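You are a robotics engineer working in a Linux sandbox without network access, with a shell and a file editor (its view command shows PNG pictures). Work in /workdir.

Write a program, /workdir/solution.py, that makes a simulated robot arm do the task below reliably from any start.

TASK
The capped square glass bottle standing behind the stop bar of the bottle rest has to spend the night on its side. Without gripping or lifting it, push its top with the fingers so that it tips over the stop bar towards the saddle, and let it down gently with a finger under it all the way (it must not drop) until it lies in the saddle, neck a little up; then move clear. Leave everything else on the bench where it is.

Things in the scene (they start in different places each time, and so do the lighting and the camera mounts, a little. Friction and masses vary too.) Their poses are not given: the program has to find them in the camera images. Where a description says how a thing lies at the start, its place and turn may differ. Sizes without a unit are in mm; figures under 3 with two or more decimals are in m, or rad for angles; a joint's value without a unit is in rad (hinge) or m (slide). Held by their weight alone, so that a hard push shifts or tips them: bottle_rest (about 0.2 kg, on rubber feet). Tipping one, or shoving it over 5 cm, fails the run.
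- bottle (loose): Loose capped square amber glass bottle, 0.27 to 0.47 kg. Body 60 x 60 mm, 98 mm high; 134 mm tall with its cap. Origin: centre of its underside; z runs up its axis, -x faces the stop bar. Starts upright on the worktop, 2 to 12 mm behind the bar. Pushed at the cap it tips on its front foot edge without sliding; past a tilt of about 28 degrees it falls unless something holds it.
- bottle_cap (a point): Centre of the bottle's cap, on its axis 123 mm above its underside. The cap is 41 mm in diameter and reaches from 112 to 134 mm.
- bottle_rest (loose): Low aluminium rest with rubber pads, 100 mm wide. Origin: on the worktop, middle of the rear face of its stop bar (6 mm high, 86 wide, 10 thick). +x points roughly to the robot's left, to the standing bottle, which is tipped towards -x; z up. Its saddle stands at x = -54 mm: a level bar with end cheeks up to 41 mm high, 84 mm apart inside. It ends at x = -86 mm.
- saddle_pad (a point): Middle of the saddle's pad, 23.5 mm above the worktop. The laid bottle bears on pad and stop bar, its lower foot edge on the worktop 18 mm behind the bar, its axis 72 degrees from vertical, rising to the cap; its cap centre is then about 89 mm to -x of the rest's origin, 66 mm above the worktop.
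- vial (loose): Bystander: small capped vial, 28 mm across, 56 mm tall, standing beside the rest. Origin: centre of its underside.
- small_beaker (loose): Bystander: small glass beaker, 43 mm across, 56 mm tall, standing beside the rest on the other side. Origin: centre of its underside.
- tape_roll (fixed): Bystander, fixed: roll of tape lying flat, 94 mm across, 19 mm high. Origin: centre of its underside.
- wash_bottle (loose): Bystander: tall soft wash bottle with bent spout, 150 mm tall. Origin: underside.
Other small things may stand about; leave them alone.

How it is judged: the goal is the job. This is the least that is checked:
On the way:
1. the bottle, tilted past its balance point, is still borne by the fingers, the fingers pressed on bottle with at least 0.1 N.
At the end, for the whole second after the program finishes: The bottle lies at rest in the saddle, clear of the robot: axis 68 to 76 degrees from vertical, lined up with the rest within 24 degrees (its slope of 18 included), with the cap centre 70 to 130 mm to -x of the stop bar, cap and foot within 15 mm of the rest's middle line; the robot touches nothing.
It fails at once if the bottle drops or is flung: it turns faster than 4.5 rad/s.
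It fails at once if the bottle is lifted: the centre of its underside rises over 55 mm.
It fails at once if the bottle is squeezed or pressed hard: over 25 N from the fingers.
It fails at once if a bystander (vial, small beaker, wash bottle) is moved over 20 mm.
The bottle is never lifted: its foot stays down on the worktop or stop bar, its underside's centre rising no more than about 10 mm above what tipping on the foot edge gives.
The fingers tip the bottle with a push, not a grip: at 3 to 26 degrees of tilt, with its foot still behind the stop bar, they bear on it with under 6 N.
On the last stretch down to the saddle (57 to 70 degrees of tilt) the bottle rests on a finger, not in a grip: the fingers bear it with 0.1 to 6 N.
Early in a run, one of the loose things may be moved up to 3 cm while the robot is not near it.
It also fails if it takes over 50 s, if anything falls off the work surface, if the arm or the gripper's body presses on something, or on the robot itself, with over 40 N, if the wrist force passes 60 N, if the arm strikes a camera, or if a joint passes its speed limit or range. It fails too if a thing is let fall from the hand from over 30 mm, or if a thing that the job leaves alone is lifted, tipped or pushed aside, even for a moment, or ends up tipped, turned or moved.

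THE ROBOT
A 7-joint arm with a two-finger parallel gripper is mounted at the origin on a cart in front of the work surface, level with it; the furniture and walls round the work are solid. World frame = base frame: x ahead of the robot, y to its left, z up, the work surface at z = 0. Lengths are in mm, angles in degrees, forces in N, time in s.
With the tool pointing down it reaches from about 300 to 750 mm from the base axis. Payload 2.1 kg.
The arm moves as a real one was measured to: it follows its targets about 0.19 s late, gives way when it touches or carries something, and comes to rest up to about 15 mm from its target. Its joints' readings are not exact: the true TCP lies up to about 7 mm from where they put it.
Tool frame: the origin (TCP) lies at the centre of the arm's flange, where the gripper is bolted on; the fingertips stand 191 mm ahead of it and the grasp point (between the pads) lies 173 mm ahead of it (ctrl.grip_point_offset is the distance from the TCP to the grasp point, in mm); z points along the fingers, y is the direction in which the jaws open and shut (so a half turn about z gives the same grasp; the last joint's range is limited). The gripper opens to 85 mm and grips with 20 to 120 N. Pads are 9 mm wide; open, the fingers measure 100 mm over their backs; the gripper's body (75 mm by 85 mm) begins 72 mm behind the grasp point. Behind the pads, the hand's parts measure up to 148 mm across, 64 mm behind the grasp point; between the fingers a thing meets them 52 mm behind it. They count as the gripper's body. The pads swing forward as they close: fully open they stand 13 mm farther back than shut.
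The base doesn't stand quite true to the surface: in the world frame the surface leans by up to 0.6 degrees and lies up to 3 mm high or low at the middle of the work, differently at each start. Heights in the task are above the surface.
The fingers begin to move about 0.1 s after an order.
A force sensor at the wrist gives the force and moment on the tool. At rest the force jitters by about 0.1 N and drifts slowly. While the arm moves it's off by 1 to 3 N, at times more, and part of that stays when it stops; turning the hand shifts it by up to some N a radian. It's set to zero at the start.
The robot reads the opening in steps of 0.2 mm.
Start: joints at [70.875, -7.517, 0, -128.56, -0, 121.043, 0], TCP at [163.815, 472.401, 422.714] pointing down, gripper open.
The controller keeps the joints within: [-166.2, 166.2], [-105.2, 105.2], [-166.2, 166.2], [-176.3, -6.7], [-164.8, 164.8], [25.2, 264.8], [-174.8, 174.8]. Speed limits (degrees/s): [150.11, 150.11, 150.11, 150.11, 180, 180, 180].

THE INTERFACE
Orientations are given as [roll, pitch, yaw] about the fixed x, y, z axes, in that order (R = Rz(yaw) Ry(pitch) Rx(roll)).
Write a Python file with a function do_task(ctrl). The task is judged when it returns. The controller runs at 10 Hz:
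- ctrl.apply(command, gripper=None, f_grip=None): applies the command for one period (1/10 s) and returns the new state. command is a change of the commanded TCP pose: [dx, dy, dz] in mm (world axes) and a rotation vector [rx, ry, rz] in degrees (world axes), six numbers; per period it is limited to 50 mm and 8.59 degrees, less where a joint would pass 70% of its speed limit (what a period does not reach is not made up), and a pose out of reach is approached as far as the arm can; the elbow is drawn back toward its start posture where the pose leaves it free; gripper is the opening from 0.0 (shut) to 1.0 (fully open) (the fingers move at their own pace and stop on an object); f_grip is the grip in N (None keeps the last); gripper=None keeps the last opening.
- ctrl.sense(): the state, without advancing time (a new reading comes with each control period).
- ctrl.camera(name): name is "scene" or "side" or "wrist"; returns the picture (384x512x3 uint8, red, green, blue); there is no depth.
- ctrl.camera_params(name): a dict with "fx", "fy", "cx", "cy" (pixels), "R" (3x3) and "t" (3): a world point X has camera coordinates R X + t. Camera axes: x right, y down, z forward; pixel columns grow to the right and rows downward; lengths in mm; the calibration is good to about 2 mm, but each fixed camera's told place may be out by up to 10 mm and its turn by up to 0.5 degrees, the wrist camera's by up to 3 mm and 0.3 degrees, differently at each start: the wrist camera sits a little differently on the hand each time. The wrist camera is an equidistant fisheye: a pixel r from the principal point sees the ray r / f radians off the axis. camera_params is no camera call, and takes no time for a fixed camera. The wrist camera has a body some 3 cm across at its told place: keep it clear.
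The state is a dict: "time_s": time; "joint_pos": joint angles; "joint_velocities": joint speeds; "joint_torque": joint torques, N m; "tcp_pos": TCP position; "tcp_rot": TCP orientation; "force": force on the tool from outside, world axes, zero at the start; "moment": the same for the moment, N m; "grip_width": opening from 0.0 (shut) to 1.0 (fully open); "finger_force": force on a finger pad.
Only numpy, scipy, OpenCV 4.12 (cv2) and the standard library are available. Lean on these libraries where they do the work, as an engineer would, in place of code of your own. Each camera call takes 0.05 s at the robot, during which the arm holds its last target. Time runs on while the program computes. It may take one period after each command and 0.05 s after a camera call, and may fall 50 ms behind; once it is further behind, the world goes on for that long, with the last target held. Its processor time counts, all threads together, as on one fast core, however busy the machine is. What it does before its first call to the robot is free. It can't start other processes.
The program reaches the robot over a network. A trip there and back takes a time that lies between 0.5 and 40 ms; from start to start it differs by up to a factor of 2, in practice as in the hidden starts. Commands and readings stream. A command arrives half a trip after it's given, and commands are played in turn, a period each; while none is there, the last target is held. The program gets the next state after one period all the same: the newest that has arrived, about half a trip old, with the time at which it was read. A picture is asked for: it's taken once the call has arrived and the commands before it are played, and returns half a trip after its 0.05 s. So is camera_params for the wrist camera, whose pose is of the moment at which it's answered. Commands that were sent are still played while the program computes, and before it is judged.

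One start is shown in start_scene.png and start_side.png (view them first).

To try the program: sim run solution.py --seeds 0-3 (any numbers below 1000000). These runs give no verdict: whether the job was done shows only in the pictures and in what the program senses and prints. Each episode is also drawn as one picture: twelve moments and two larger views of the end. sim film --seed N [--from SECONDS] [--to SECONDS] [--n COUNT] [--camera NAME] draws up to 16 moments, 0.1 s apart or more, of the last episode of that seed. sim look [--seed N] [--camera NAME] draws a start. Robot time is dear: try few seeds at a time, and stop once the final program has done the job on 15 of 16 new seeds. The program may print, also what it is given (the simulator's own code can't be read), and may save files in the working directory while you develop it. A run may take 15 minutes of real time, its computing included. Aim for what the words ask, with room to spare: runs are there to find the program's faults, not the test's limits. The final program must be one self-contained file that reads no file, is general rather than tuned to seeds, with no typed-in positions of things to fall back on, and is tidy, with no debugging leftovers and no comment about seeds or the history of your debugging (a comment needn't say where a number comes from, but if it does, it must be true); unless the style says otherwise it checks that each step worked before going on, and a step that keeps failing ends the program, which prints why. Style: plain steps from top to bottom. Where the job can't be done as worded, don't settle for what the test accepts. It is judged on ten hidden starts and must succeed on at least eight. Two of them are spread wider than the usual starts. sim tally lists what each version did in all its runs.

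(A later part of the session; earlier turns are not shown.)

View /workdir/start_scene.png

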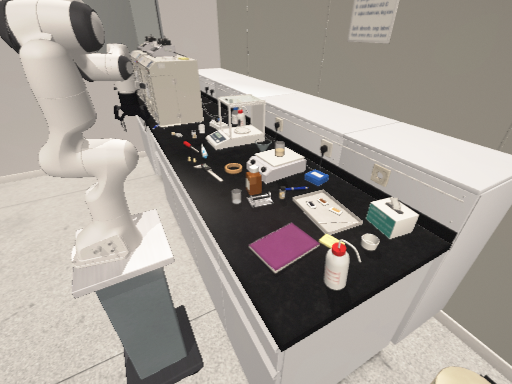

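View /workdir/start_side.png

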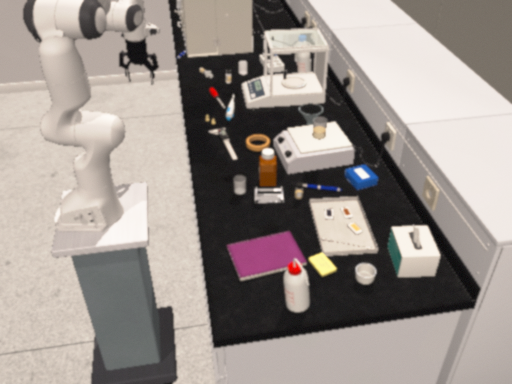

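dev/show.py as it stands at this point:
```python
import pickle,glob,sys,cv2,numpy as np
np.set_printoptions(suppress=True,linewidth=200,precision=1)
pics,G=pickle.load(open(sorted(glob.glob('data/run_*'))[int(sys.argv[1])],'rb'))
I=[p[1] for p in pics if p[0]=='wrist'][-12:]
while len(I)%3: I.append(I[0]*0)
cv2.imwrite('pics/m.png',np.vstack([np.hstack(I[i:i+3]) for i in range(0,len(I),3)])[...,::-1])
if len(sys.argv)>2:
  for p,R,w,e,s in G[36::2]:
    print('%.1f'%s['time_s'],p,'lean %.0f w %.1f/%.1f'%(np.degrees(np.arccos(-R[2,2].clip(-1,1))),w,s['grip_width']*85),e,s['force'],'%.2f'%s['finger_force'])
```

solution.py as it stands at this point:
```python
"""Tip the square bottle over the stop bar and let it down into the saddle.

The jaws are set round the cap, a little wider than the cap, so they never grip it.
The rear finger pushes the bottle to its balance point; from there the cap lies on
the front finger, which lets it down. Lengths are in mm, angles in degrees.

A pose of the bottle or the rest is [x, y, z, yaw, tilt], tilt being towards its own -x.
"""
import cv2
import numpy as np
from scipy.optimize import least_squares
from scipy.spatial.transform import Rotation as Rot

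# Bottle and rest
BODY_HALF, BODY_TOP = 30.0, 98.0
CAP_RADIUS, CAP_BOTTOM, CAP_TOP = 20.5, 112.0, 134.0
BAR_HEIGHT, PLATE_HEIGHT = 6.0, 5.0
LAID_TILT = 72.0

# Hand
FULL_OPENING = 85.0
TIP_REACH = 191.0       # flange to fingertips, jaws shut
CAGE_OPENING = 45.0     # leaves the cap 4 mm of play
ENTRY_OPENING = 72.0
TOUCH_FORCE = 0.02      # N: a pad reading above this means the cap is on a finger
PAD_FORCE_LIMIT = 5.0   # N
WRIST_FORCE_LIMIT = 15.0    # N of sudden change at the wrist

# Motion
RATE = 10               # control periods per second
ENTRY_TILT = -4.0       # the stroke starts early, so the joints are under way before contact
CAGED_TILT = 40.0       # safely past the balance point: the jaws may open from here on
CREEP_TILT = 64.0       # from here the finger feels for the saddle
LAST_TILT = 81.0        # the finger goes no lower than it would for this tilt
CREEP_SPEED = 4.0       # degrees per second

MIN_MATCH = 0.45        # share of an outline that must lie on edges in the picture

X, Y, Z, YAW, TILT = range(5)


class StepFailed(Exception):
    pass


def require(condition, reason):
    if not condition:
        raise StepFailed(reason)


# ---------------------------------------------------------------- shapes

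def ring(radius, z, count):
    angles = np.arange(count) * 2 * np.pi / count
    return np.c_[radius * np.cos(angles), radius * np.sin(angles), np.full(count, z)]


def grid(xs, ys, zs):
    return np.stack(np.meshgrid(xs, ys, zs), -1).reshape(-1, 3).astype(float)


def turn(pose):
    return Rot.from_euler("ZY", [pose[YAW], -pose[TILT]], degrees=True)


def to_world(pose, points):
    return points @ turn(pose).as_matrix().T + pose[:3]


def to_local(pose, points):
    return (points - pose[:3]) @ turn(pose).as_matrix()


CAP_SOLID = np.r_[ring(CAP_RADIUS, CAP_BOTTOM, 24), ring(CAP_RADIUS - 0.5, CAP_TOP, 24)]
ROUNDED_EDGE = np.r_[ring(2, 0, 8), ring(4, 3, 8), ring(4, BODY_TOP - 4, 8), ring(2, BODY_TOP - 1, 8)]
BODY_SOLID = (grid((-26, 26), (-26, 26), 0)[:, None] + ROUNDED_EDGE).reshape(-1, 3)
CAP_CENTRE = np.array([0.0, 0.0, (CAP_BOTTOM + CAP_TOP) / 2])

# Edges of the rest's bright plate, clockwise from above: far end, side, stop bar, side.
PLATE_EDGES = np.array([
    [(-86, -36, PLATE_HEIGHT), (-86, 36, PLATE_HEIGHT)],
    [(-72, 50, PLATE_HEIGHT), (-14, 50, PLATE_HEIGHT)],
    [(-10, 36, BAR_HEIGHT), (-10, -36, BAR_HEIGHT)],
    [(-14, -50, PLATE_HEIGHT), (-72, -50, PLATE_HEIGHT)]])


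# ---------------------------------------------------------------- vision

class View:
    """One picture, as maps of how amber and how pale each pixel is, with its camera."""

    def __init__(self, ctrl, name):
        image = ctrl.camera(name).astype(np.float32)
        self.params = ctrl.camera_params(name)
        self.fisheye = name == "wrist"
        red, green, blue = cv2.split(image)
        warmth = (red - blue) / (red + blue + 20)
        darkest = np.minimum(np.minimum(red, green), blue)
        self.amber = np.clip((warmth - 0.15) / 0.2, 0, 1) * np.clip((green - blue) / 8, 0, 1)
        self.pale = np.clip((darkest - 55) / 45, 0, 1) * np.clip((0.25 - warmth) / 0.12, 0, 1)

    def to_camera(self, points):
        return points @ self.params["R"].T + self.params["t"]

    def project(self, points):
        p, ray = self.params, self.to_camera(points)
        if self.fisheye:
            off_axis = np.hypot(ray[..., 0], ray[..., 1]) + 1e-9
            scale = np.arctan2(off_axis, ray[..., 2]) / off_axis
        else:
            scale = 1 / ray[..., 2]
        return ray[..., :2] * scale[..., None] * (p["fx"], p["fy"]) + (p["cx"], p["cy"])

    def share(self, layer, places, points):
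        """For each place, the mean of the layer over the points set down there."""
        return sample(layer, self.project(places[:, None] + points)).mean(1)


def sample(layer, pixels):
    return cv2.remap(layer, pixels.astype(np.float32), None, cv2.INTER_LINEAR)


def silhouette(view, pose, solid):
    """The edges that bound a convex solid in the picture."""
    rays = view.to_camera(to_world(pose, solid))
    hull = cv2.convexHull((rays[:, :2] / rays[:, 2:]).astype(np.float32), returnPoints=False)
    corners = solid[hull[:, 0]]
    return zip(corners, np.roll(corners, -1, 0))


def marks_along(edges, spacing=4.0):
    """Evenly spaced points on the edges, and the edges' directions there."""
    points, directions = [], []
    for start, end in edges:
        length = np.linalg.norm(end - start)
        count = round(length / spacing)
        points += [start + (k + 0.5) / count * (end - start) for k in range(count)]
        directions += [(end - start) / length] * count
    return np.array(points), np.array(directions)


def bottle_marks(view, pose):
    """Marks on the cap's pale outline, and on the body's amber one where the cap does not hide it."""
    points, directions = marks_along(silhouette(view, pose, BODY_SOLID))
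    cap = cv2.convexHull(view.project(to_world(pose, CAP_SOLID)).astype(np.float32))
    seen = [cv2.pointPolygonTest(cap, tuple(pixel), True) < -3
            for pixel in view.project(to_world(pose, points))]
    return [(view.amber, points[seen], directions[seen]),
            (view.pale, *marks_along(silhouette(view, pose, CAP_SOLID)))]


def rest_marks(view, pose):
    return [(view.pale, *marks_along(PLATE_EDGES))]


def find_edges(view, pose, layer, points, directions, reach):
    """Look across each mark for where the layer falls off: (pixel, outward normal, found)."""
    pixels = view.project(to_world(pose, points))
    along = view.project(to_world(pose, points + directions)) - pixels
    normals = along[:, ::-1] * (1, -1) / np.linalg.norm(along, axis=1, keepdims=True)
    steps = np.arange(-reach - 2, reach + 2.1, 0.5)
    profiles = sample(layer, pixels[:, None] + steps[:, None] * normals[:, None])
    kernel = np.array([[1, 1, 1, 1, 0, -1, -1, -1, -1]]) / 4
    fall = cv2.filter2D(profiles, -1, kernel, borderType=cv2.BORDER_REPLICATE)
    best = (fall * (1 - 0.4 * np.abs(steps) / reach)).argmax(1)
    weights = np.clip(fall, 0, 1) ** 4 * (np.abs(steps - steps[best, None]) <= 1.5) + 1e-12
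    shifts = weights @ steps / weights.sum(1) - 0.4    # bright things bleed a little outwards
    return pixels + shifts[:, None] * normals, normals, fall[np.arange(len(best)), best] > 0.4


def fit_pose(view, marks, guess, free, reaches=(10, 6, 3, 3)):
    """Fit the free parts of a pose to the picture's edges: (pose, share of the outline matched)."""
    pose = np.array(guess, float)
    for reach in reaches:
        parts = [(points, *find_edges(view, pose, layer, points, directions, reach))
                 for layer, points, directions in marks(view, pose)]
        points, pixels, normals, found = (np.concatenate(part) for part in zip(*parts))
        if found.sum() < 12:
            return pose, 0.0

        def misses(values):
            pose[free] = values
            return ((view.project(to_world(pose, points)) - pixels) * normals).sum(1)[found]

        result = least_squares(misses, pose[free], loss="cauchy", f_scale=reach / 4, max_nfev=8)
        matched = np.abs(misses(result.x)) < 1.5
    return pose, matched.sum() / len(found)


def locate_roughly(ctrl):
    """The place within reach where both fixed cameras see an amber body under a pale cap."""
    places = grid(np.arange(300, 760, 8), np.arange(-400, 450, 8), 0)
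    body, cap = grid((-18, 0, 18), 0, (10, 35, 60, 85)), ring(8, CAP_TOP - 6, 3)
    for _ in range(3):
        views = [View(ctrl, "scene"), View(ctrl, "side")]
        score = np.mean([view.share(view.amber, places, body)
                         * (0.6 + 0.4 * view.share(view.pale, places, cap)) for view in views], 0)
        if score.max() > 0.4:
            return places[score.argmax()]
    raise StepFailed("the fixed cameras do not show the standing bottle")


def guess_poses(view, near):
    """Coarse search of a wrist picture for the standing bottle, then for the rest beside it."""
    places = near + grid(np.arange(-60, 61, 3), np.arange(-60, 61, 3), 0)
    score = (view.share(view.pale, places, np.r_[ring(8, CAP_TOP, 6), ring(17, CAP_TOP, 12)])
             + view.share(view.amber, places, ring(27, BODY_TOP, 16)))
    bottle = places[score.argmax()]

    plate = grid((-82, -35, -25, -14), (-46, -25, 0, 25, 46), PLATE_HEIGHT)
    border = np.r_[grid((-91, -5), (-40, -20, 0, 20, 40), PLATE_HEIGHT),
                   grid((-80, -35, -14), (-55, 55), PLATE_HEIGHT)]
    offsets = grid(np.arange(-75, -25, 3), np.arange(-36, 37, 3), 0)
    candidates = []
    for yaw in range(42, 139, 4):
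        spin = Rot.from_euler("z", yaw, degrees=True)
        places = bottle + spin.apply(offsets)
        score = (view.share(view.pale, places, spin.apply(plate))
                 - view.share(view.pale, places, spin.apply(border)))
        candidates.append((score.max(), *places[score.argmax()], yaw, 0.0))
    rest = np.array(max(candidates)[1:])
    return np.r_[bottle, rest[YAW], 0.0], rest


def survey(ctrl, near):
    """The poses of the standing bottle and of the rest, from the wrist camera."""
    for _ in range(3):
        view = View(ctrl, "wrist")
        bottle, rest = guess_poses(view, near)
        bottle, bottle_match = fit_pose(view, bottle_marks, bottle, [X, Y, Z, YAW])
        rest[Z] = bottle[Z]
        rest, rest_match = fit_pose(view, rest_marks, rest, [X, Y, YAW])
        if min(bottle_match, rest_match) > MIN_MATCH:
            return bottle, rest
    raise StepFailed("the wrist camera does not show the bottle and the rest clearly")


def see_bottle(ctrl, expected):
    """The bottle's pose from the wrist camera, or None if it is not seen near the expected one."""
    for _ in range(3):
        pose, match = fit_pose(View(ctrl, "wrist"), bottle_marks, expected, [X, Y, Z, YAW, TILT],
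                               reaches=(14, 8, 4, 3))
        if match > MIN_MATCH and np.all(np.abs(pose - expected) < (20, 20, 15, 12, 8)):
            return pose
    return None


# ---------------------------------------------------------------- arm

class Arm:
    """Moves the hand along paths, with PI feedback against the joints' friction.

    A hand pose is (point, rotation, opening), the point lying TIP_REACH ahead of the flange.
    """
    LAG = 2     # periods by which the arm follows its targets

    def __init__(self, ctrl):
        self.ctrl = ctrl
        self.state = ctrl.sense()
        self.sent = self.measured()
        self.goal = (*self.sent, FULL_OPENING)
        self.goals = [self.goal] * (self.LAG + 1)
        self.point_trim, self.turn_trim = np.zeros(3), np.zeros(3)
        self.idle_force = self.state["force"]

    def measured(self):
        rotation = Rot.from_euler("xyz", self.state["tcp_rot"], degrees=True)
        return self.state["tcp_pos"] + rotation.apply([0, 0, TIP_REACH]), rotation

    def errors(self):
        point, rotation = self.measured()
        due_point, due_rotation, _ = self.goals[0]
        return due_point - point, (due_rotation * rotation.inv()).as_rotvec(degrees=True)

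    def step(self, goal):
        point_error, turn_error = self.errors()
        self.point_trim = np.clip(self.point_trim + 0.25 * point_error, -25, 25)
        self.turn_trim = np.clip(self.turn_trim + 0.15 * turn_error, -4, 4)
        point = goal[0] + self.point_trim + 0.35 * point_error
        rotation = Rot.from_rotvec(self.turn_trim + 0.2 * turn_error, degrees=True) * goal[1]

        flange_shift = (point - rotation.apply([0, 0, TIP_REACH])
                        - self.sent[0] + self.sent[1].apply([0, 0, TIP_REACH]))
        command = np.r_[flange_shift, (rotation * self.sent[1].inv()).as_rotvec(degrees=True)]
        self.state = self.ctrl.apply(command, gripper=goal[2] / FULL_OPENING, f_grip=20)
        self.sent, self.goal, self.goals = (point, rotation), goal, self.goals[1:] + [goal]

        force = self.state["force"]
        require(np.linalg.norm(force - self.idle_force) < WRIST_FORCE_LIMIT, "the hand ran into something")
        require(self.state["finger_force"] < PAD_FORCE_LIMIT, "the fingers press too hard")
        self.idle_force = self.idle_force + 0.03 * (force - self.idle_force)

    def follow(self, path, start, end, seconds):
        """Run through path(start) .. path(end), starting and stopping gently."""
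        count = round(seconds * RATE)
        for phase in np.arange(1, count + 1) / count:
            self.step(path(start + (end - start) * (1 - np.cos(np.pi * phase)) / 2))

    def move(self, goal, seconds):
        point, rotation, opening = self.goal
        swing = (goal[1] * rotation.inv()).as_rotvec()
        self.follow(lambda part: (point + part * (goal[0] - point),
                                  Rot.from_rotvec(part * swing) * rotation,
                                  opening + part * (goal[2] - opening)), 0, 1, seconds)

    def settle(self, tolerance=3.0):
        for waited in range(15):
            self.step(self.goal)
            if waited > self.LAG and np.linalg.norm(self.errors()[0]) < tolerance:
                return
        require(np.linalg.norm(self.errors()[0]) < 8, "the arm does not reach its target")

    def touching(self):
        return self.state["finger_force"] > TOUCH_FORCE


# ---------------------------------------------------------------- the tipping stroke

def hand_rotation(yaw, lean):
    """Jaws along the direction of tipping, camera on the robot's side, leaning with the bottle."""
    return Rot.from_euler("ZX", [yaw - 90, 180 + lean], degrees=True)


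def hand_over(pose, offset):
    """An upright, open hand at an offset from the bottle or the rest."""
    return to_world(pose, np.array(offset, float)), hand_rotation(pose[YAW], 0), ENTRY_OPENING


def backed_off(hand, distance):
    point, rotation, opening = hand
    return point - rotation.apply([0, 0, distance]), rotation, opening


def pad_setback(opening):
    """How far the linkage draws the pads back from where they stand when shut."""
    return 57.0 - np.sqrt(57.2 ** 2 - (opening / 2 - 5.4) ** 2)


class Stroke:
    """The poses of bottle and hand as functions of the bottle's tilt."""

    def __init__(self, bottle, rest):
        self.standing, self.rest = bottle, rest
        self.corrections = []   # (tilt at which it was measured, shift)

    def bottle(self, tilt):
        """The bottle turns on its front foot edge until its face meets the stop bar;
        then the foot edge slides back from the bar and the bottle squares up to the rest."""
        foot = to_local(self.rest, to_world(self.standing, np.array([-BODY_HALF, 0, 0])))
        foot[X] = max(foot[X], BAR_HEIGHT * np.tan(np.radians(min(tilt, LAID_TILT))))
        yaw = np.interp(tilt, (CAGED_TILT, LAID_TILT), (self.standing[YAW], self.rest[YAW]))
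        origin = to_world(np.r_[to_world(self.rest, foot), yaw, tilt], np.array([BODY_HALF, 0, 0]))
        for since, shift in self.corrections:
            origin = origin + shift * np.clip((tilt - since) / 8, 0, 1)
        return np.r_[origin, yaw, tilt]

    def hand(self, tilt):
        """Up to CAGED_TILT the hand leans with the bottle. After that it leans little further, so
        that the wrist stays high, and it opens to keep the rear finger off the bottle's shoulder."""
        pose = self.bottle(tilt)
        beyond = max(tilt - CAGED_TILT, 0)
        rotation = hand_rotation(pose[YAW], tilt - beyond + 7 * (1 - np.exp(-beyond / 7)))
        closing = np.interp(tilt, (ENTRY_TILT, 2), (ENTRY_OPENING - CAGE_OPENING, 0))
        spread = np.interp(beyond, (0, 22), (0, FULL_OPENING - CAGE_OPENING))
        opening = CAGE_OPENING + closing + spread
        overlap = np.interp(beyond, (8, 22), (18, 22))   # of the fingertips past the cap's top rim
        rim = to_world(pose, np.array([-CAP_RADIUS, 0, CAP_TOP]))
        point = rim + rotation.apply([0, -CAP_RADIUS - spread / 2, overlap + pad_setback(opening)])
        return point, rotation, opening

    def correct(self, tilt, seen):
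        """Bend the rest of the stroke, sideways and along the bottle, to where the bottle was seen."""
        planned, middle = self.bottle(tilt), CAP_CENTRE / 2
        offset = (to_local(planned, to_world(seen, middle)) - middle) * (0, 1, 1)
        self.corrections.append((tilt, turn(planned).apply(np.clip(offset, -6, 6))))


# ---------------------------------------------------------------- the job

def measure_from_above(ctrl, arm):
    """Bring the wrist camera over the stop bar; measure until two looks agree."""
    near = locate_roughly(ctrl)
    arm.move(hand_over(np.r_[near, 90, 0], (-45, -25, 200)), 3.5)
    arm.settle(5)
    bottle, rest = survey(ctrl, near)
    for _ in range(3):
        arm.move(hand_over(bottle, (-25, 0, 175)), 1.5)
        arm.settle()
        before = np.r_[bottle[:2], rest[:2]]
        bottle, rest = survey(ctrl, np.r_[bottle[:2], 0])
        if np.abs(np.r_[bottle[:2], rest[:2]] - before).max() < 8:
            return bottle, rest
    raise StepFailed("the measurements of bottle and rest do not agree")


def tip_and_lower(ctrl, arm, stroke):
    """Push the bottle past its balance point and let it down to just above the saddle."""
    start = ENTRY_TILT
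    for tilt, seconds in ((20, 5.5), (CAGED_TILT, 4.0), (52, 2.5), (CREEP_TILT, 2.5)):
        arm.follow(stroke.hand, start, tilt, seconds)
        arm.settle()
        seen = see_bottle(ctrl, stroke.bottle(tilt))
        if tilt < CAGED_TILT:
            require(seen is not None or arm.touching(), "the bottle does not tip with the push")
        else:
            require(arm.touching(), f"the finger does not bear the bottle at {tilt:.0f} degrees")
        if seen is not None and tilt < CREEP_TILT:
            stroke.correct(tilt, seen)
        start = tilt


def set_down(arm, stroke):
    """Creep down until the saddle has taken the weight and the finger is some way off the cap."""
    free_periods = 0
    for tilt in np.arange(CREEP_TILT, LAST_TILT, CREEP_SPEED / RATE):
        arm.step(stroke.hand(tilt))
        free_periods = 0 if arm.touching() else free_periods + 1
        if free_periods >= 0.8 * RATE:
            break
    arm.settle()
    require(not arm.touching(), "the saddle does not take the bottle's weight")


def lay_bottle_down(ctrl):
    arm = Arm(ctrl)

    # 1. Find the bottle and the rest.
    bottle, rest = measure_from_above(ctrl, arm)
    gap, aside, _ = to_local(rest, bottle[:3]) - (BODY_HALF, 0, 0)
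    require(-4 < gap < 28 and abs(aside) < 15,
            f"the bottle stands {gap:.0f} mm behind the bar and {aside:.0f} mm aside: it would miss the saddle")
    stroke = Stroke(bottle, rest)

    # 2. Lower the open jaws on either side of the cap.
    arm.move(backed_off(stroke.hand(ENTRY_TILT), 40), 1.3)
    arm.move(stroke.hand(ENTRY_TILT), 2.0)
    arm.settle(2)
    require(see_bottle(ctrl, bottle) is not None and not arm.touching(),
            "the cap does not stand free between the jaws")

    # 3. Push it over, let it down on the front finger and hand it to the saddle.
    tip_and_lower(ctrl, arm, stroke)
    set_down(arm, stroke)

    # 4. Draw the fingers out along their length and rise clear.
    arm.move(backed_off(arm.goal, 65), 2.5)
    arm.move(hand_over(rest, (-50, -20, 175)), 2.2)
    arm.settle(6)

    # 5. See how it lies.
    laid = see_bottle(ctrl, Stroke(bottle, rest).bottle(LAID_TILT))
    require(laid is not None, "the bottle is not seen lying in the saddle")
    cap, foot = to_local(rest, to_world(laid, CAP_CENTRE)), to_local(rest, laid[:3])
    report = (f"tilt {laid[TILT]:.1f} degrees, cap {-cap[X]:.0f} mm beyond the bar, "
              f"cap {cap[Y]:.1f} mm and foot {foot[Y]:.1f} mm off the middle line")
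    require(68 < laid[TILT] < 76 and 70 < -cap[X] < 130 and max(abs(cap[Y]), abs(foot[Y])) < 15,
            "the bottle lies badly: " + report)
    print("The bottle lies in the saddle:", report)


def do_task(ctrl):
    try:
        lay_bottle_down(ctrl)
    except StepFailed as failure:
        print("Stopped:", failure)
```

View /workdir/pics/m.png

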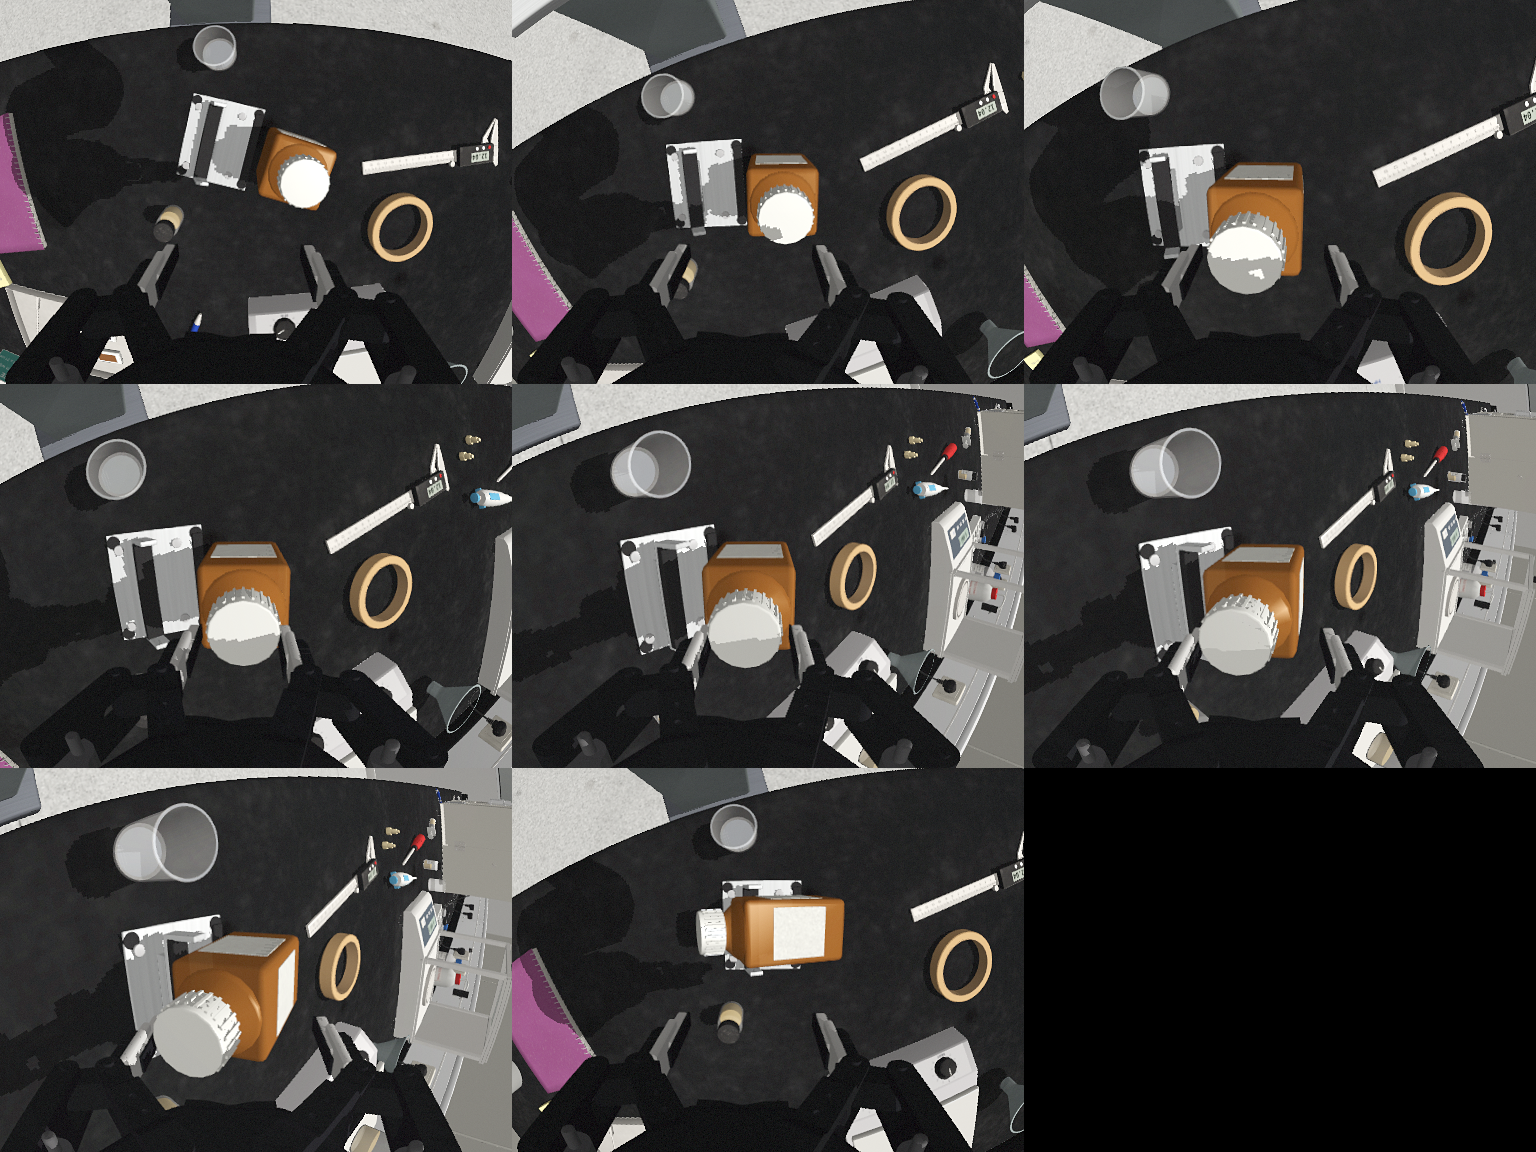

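```bash
cd /workdir; sim film --seed 3 --from 19 --to 33 --n 6 --camera side; sim tally
```

```text
picture: /workdir/pics/part_0_3.png
version 1, dev/probe.py: 2 runs, on seeds 0-1; peak wrist force 0 N, highest fall 0 mm, largest shift of a thing to be left alone 1 mm
version 2, dev/p2.py: 3 runs, on seeds 0,7-8; peak wrist force 1 N, highest fall 0 mm, largest shift of a thing to be left alone 1 mm
version 3, dev/recorded.py: 1 runs, on seeds 0; peak wrist force 1 N, highest fall 0 mm, largest shift of a thing to be left alone 1 mm
version 4, dev/recorded.py: 3 runs, on seeds 1-3; peak wrist force 2 N, highest fall 0 mm, largest shift of a thing to be left alone 1 mm
The program as it stands hasn't run.
```

View /workdir/pics/part_0_3.png

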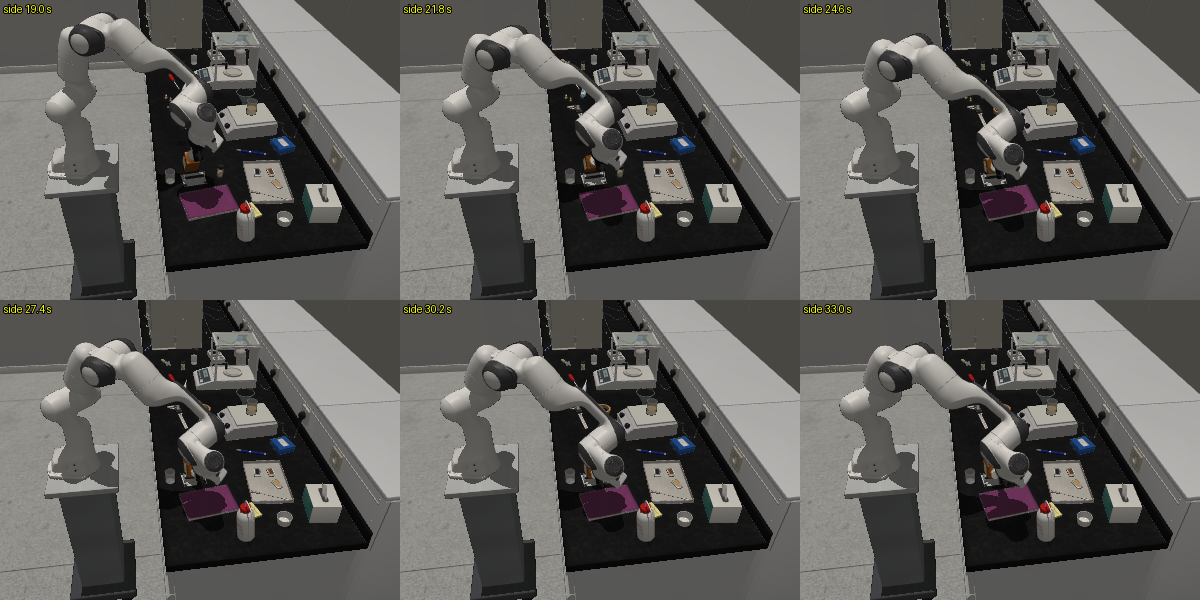

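```bash
cd /workdir; python3 - <<'E'
s=open('solution.py').read()
a=s.index("def tip_and_lower"); b=s.index("def set_down")
s=s[:a]+'''def tip_and_lower(ctrl, arm, stroke):
    """Push the bottle past its balance point and let it down to a little above the saddle."""
    for start, end, seconds in ((ENTRY_TILT, PUSHED_TILT, 5.5), (PUSHED_TILT, CAGED_TILT, 4.5)):
        arm.follow(stroke.hand, start, end, seconds)
        arm.settle()
        seen = see_bottle(ctrl, stroke.bottle(end))
        require(seen is not None or arm.touching(), "the bottle does not tip with the fingers")
        if seen is not None:
            stroke.correct(end, seen)
    require(arm.touching(), "the bottle, past its balance point, does not lie on the finger")

    arm.follow(stroke.hand, CAGED_TILT, CREEP_TILT, 4.5)
    require(arm.touching(), "the bottle did not stay on the finger")


'''+s[b:]
s=s.replace("CAGED_TILT = 40.0 ","PUSHED_TILT = 20.0      # a pause to look, short of the balance point\nCAGED_TILT = 40.0 ").replace("CREEP_TILT = 64.0","CREEP_TILT = 62.0")
open('solution.py','w').write(s)
E
for s in $(seq 10 39); do sim look --seed $s --camera side >/dev/null; done; python3 -c "
import cv2,numpy as np
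I=[cv2.imread(f'pics/look_{i}.png')[90:340,170:450].copy() for i in range(10,40)]
for k,i in enumerate(I): cv2.putText(i,str(k+10),(5,240),0,.7,(0,0,255),2)
cv2.imwrite('pics/m.png',np.vstack([np.hstack(I[k:k+6]) for k in range(0,30,6)]))
"
```

View /workdir/pics/m.png

```text
[ WARN:0@0.256] global loadsave.cpp:275 findDecoder imread_('pics/look_39.png'): can't open/read file: check file path/integrity
Traceback (most recent call last):
  File "<string>", line 3, in <module>
    I=[cv2.imread(f'pics/look_{i}.png')[90:340,170:450].copy() for i in range(10,40)]
       ~~~~~~~~~~~~~~~~~~~~~~~~~~~~~~~~^^^^^^^^^^^^^^^^
TypeError: 'NoneType' object is not subscriptable
```

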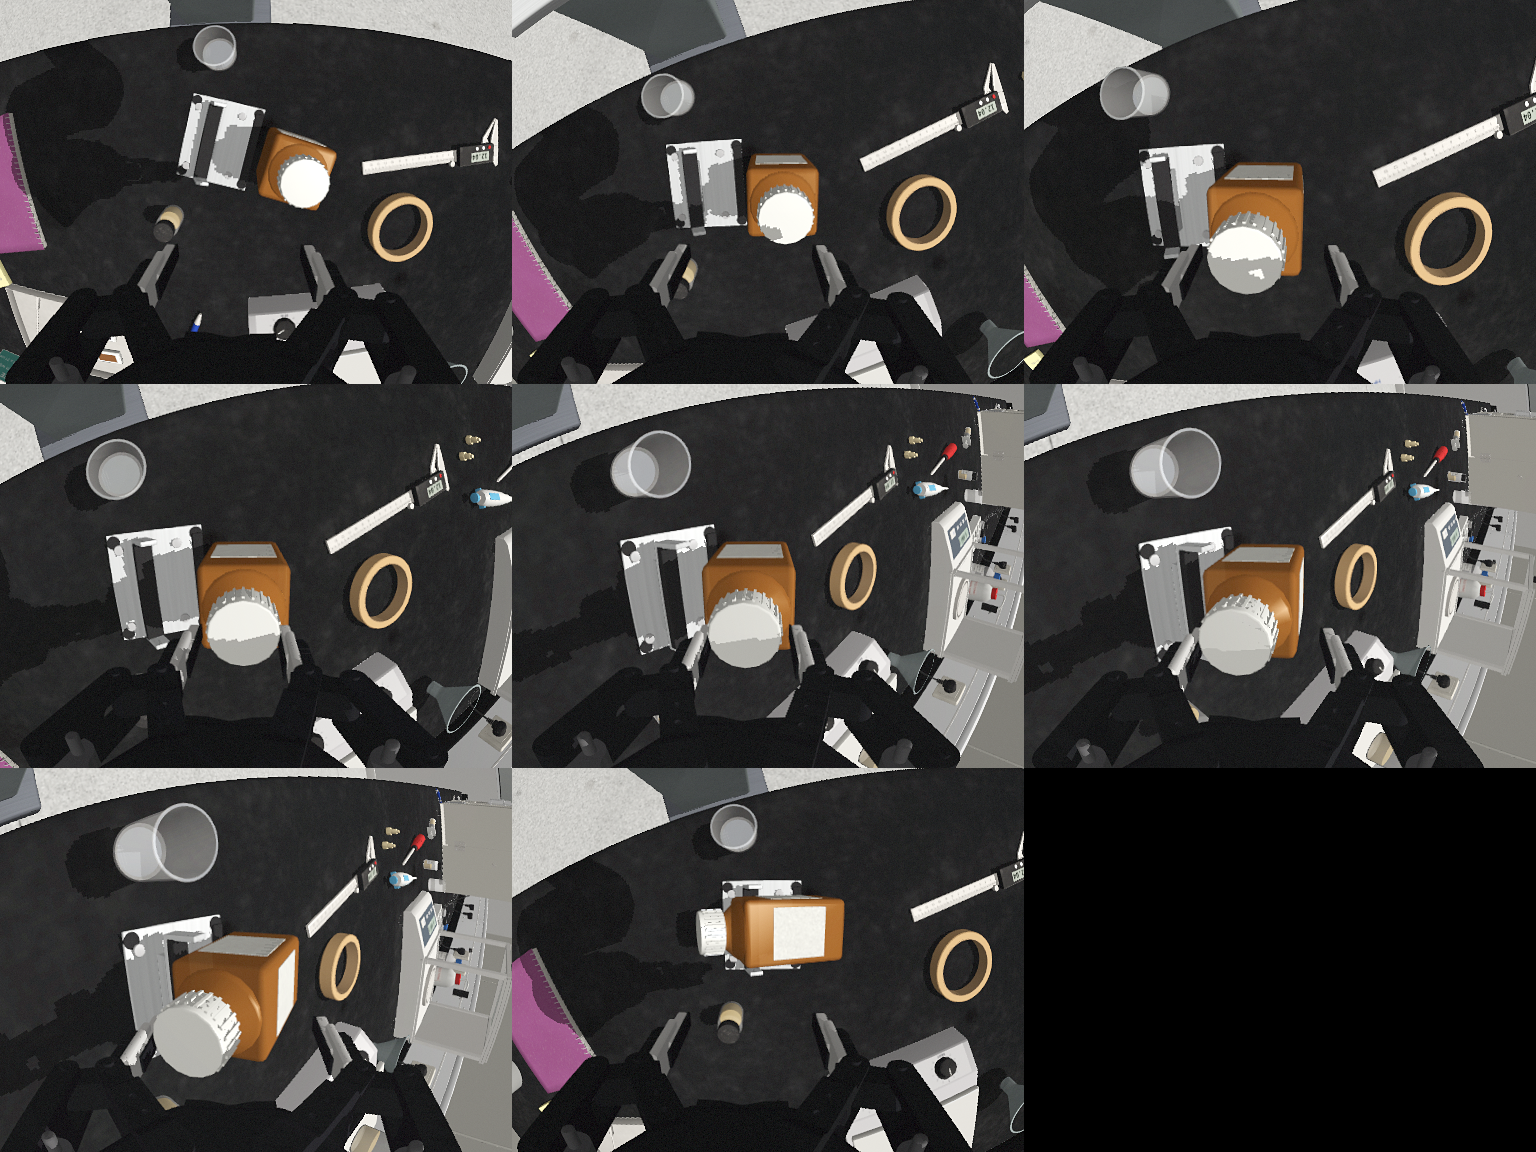

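```bash
cd /workdir; sim look --seed 39 --camera side; ls pics | tr '\n' ' '; python3 -c "
import cv2,numpy as np
I=[cv2.imread(f'pics/look_{i}.png')[90:340,170:450].copy() for i in range(10,39)]
for k,i in enumerate(I): cv2.putText(i,str(k+10),(5,240),0,.7,(0,0,255),2)
I.append(I[0]*0)
cv2.imwrite('pics/m.png',np.vstack([np.hstack(I[k:k+6]) for k in range(0,30,6)]))
"
```

View /workdir/pics/m.png

```text
picture: /workdir/pics/look_39.png
film_5_0.png film_5_7.png film_5_8.png film_6_0.png film_9_1.png film_9_2.png film_9_3.png look_1.png look_10.png look_11.png look_12.png look_13.png look_14.png look_15.png look_16.png look_17.png look_18.png look_19.png look_2.png look_20.png look_21.png look_22.png look_23.png look_24.png look_25.png look_26.png look_27.png look_28.png look_29.png look_3.png look_30.png look_31.png look_32.png look_33.png look_34.png look_35.png look_36.png look_37.png look_38.png look_39.png look_4.png look_5.png look_6.png look_7.png look_8.png look_9.png m.png part_0_3.png
```

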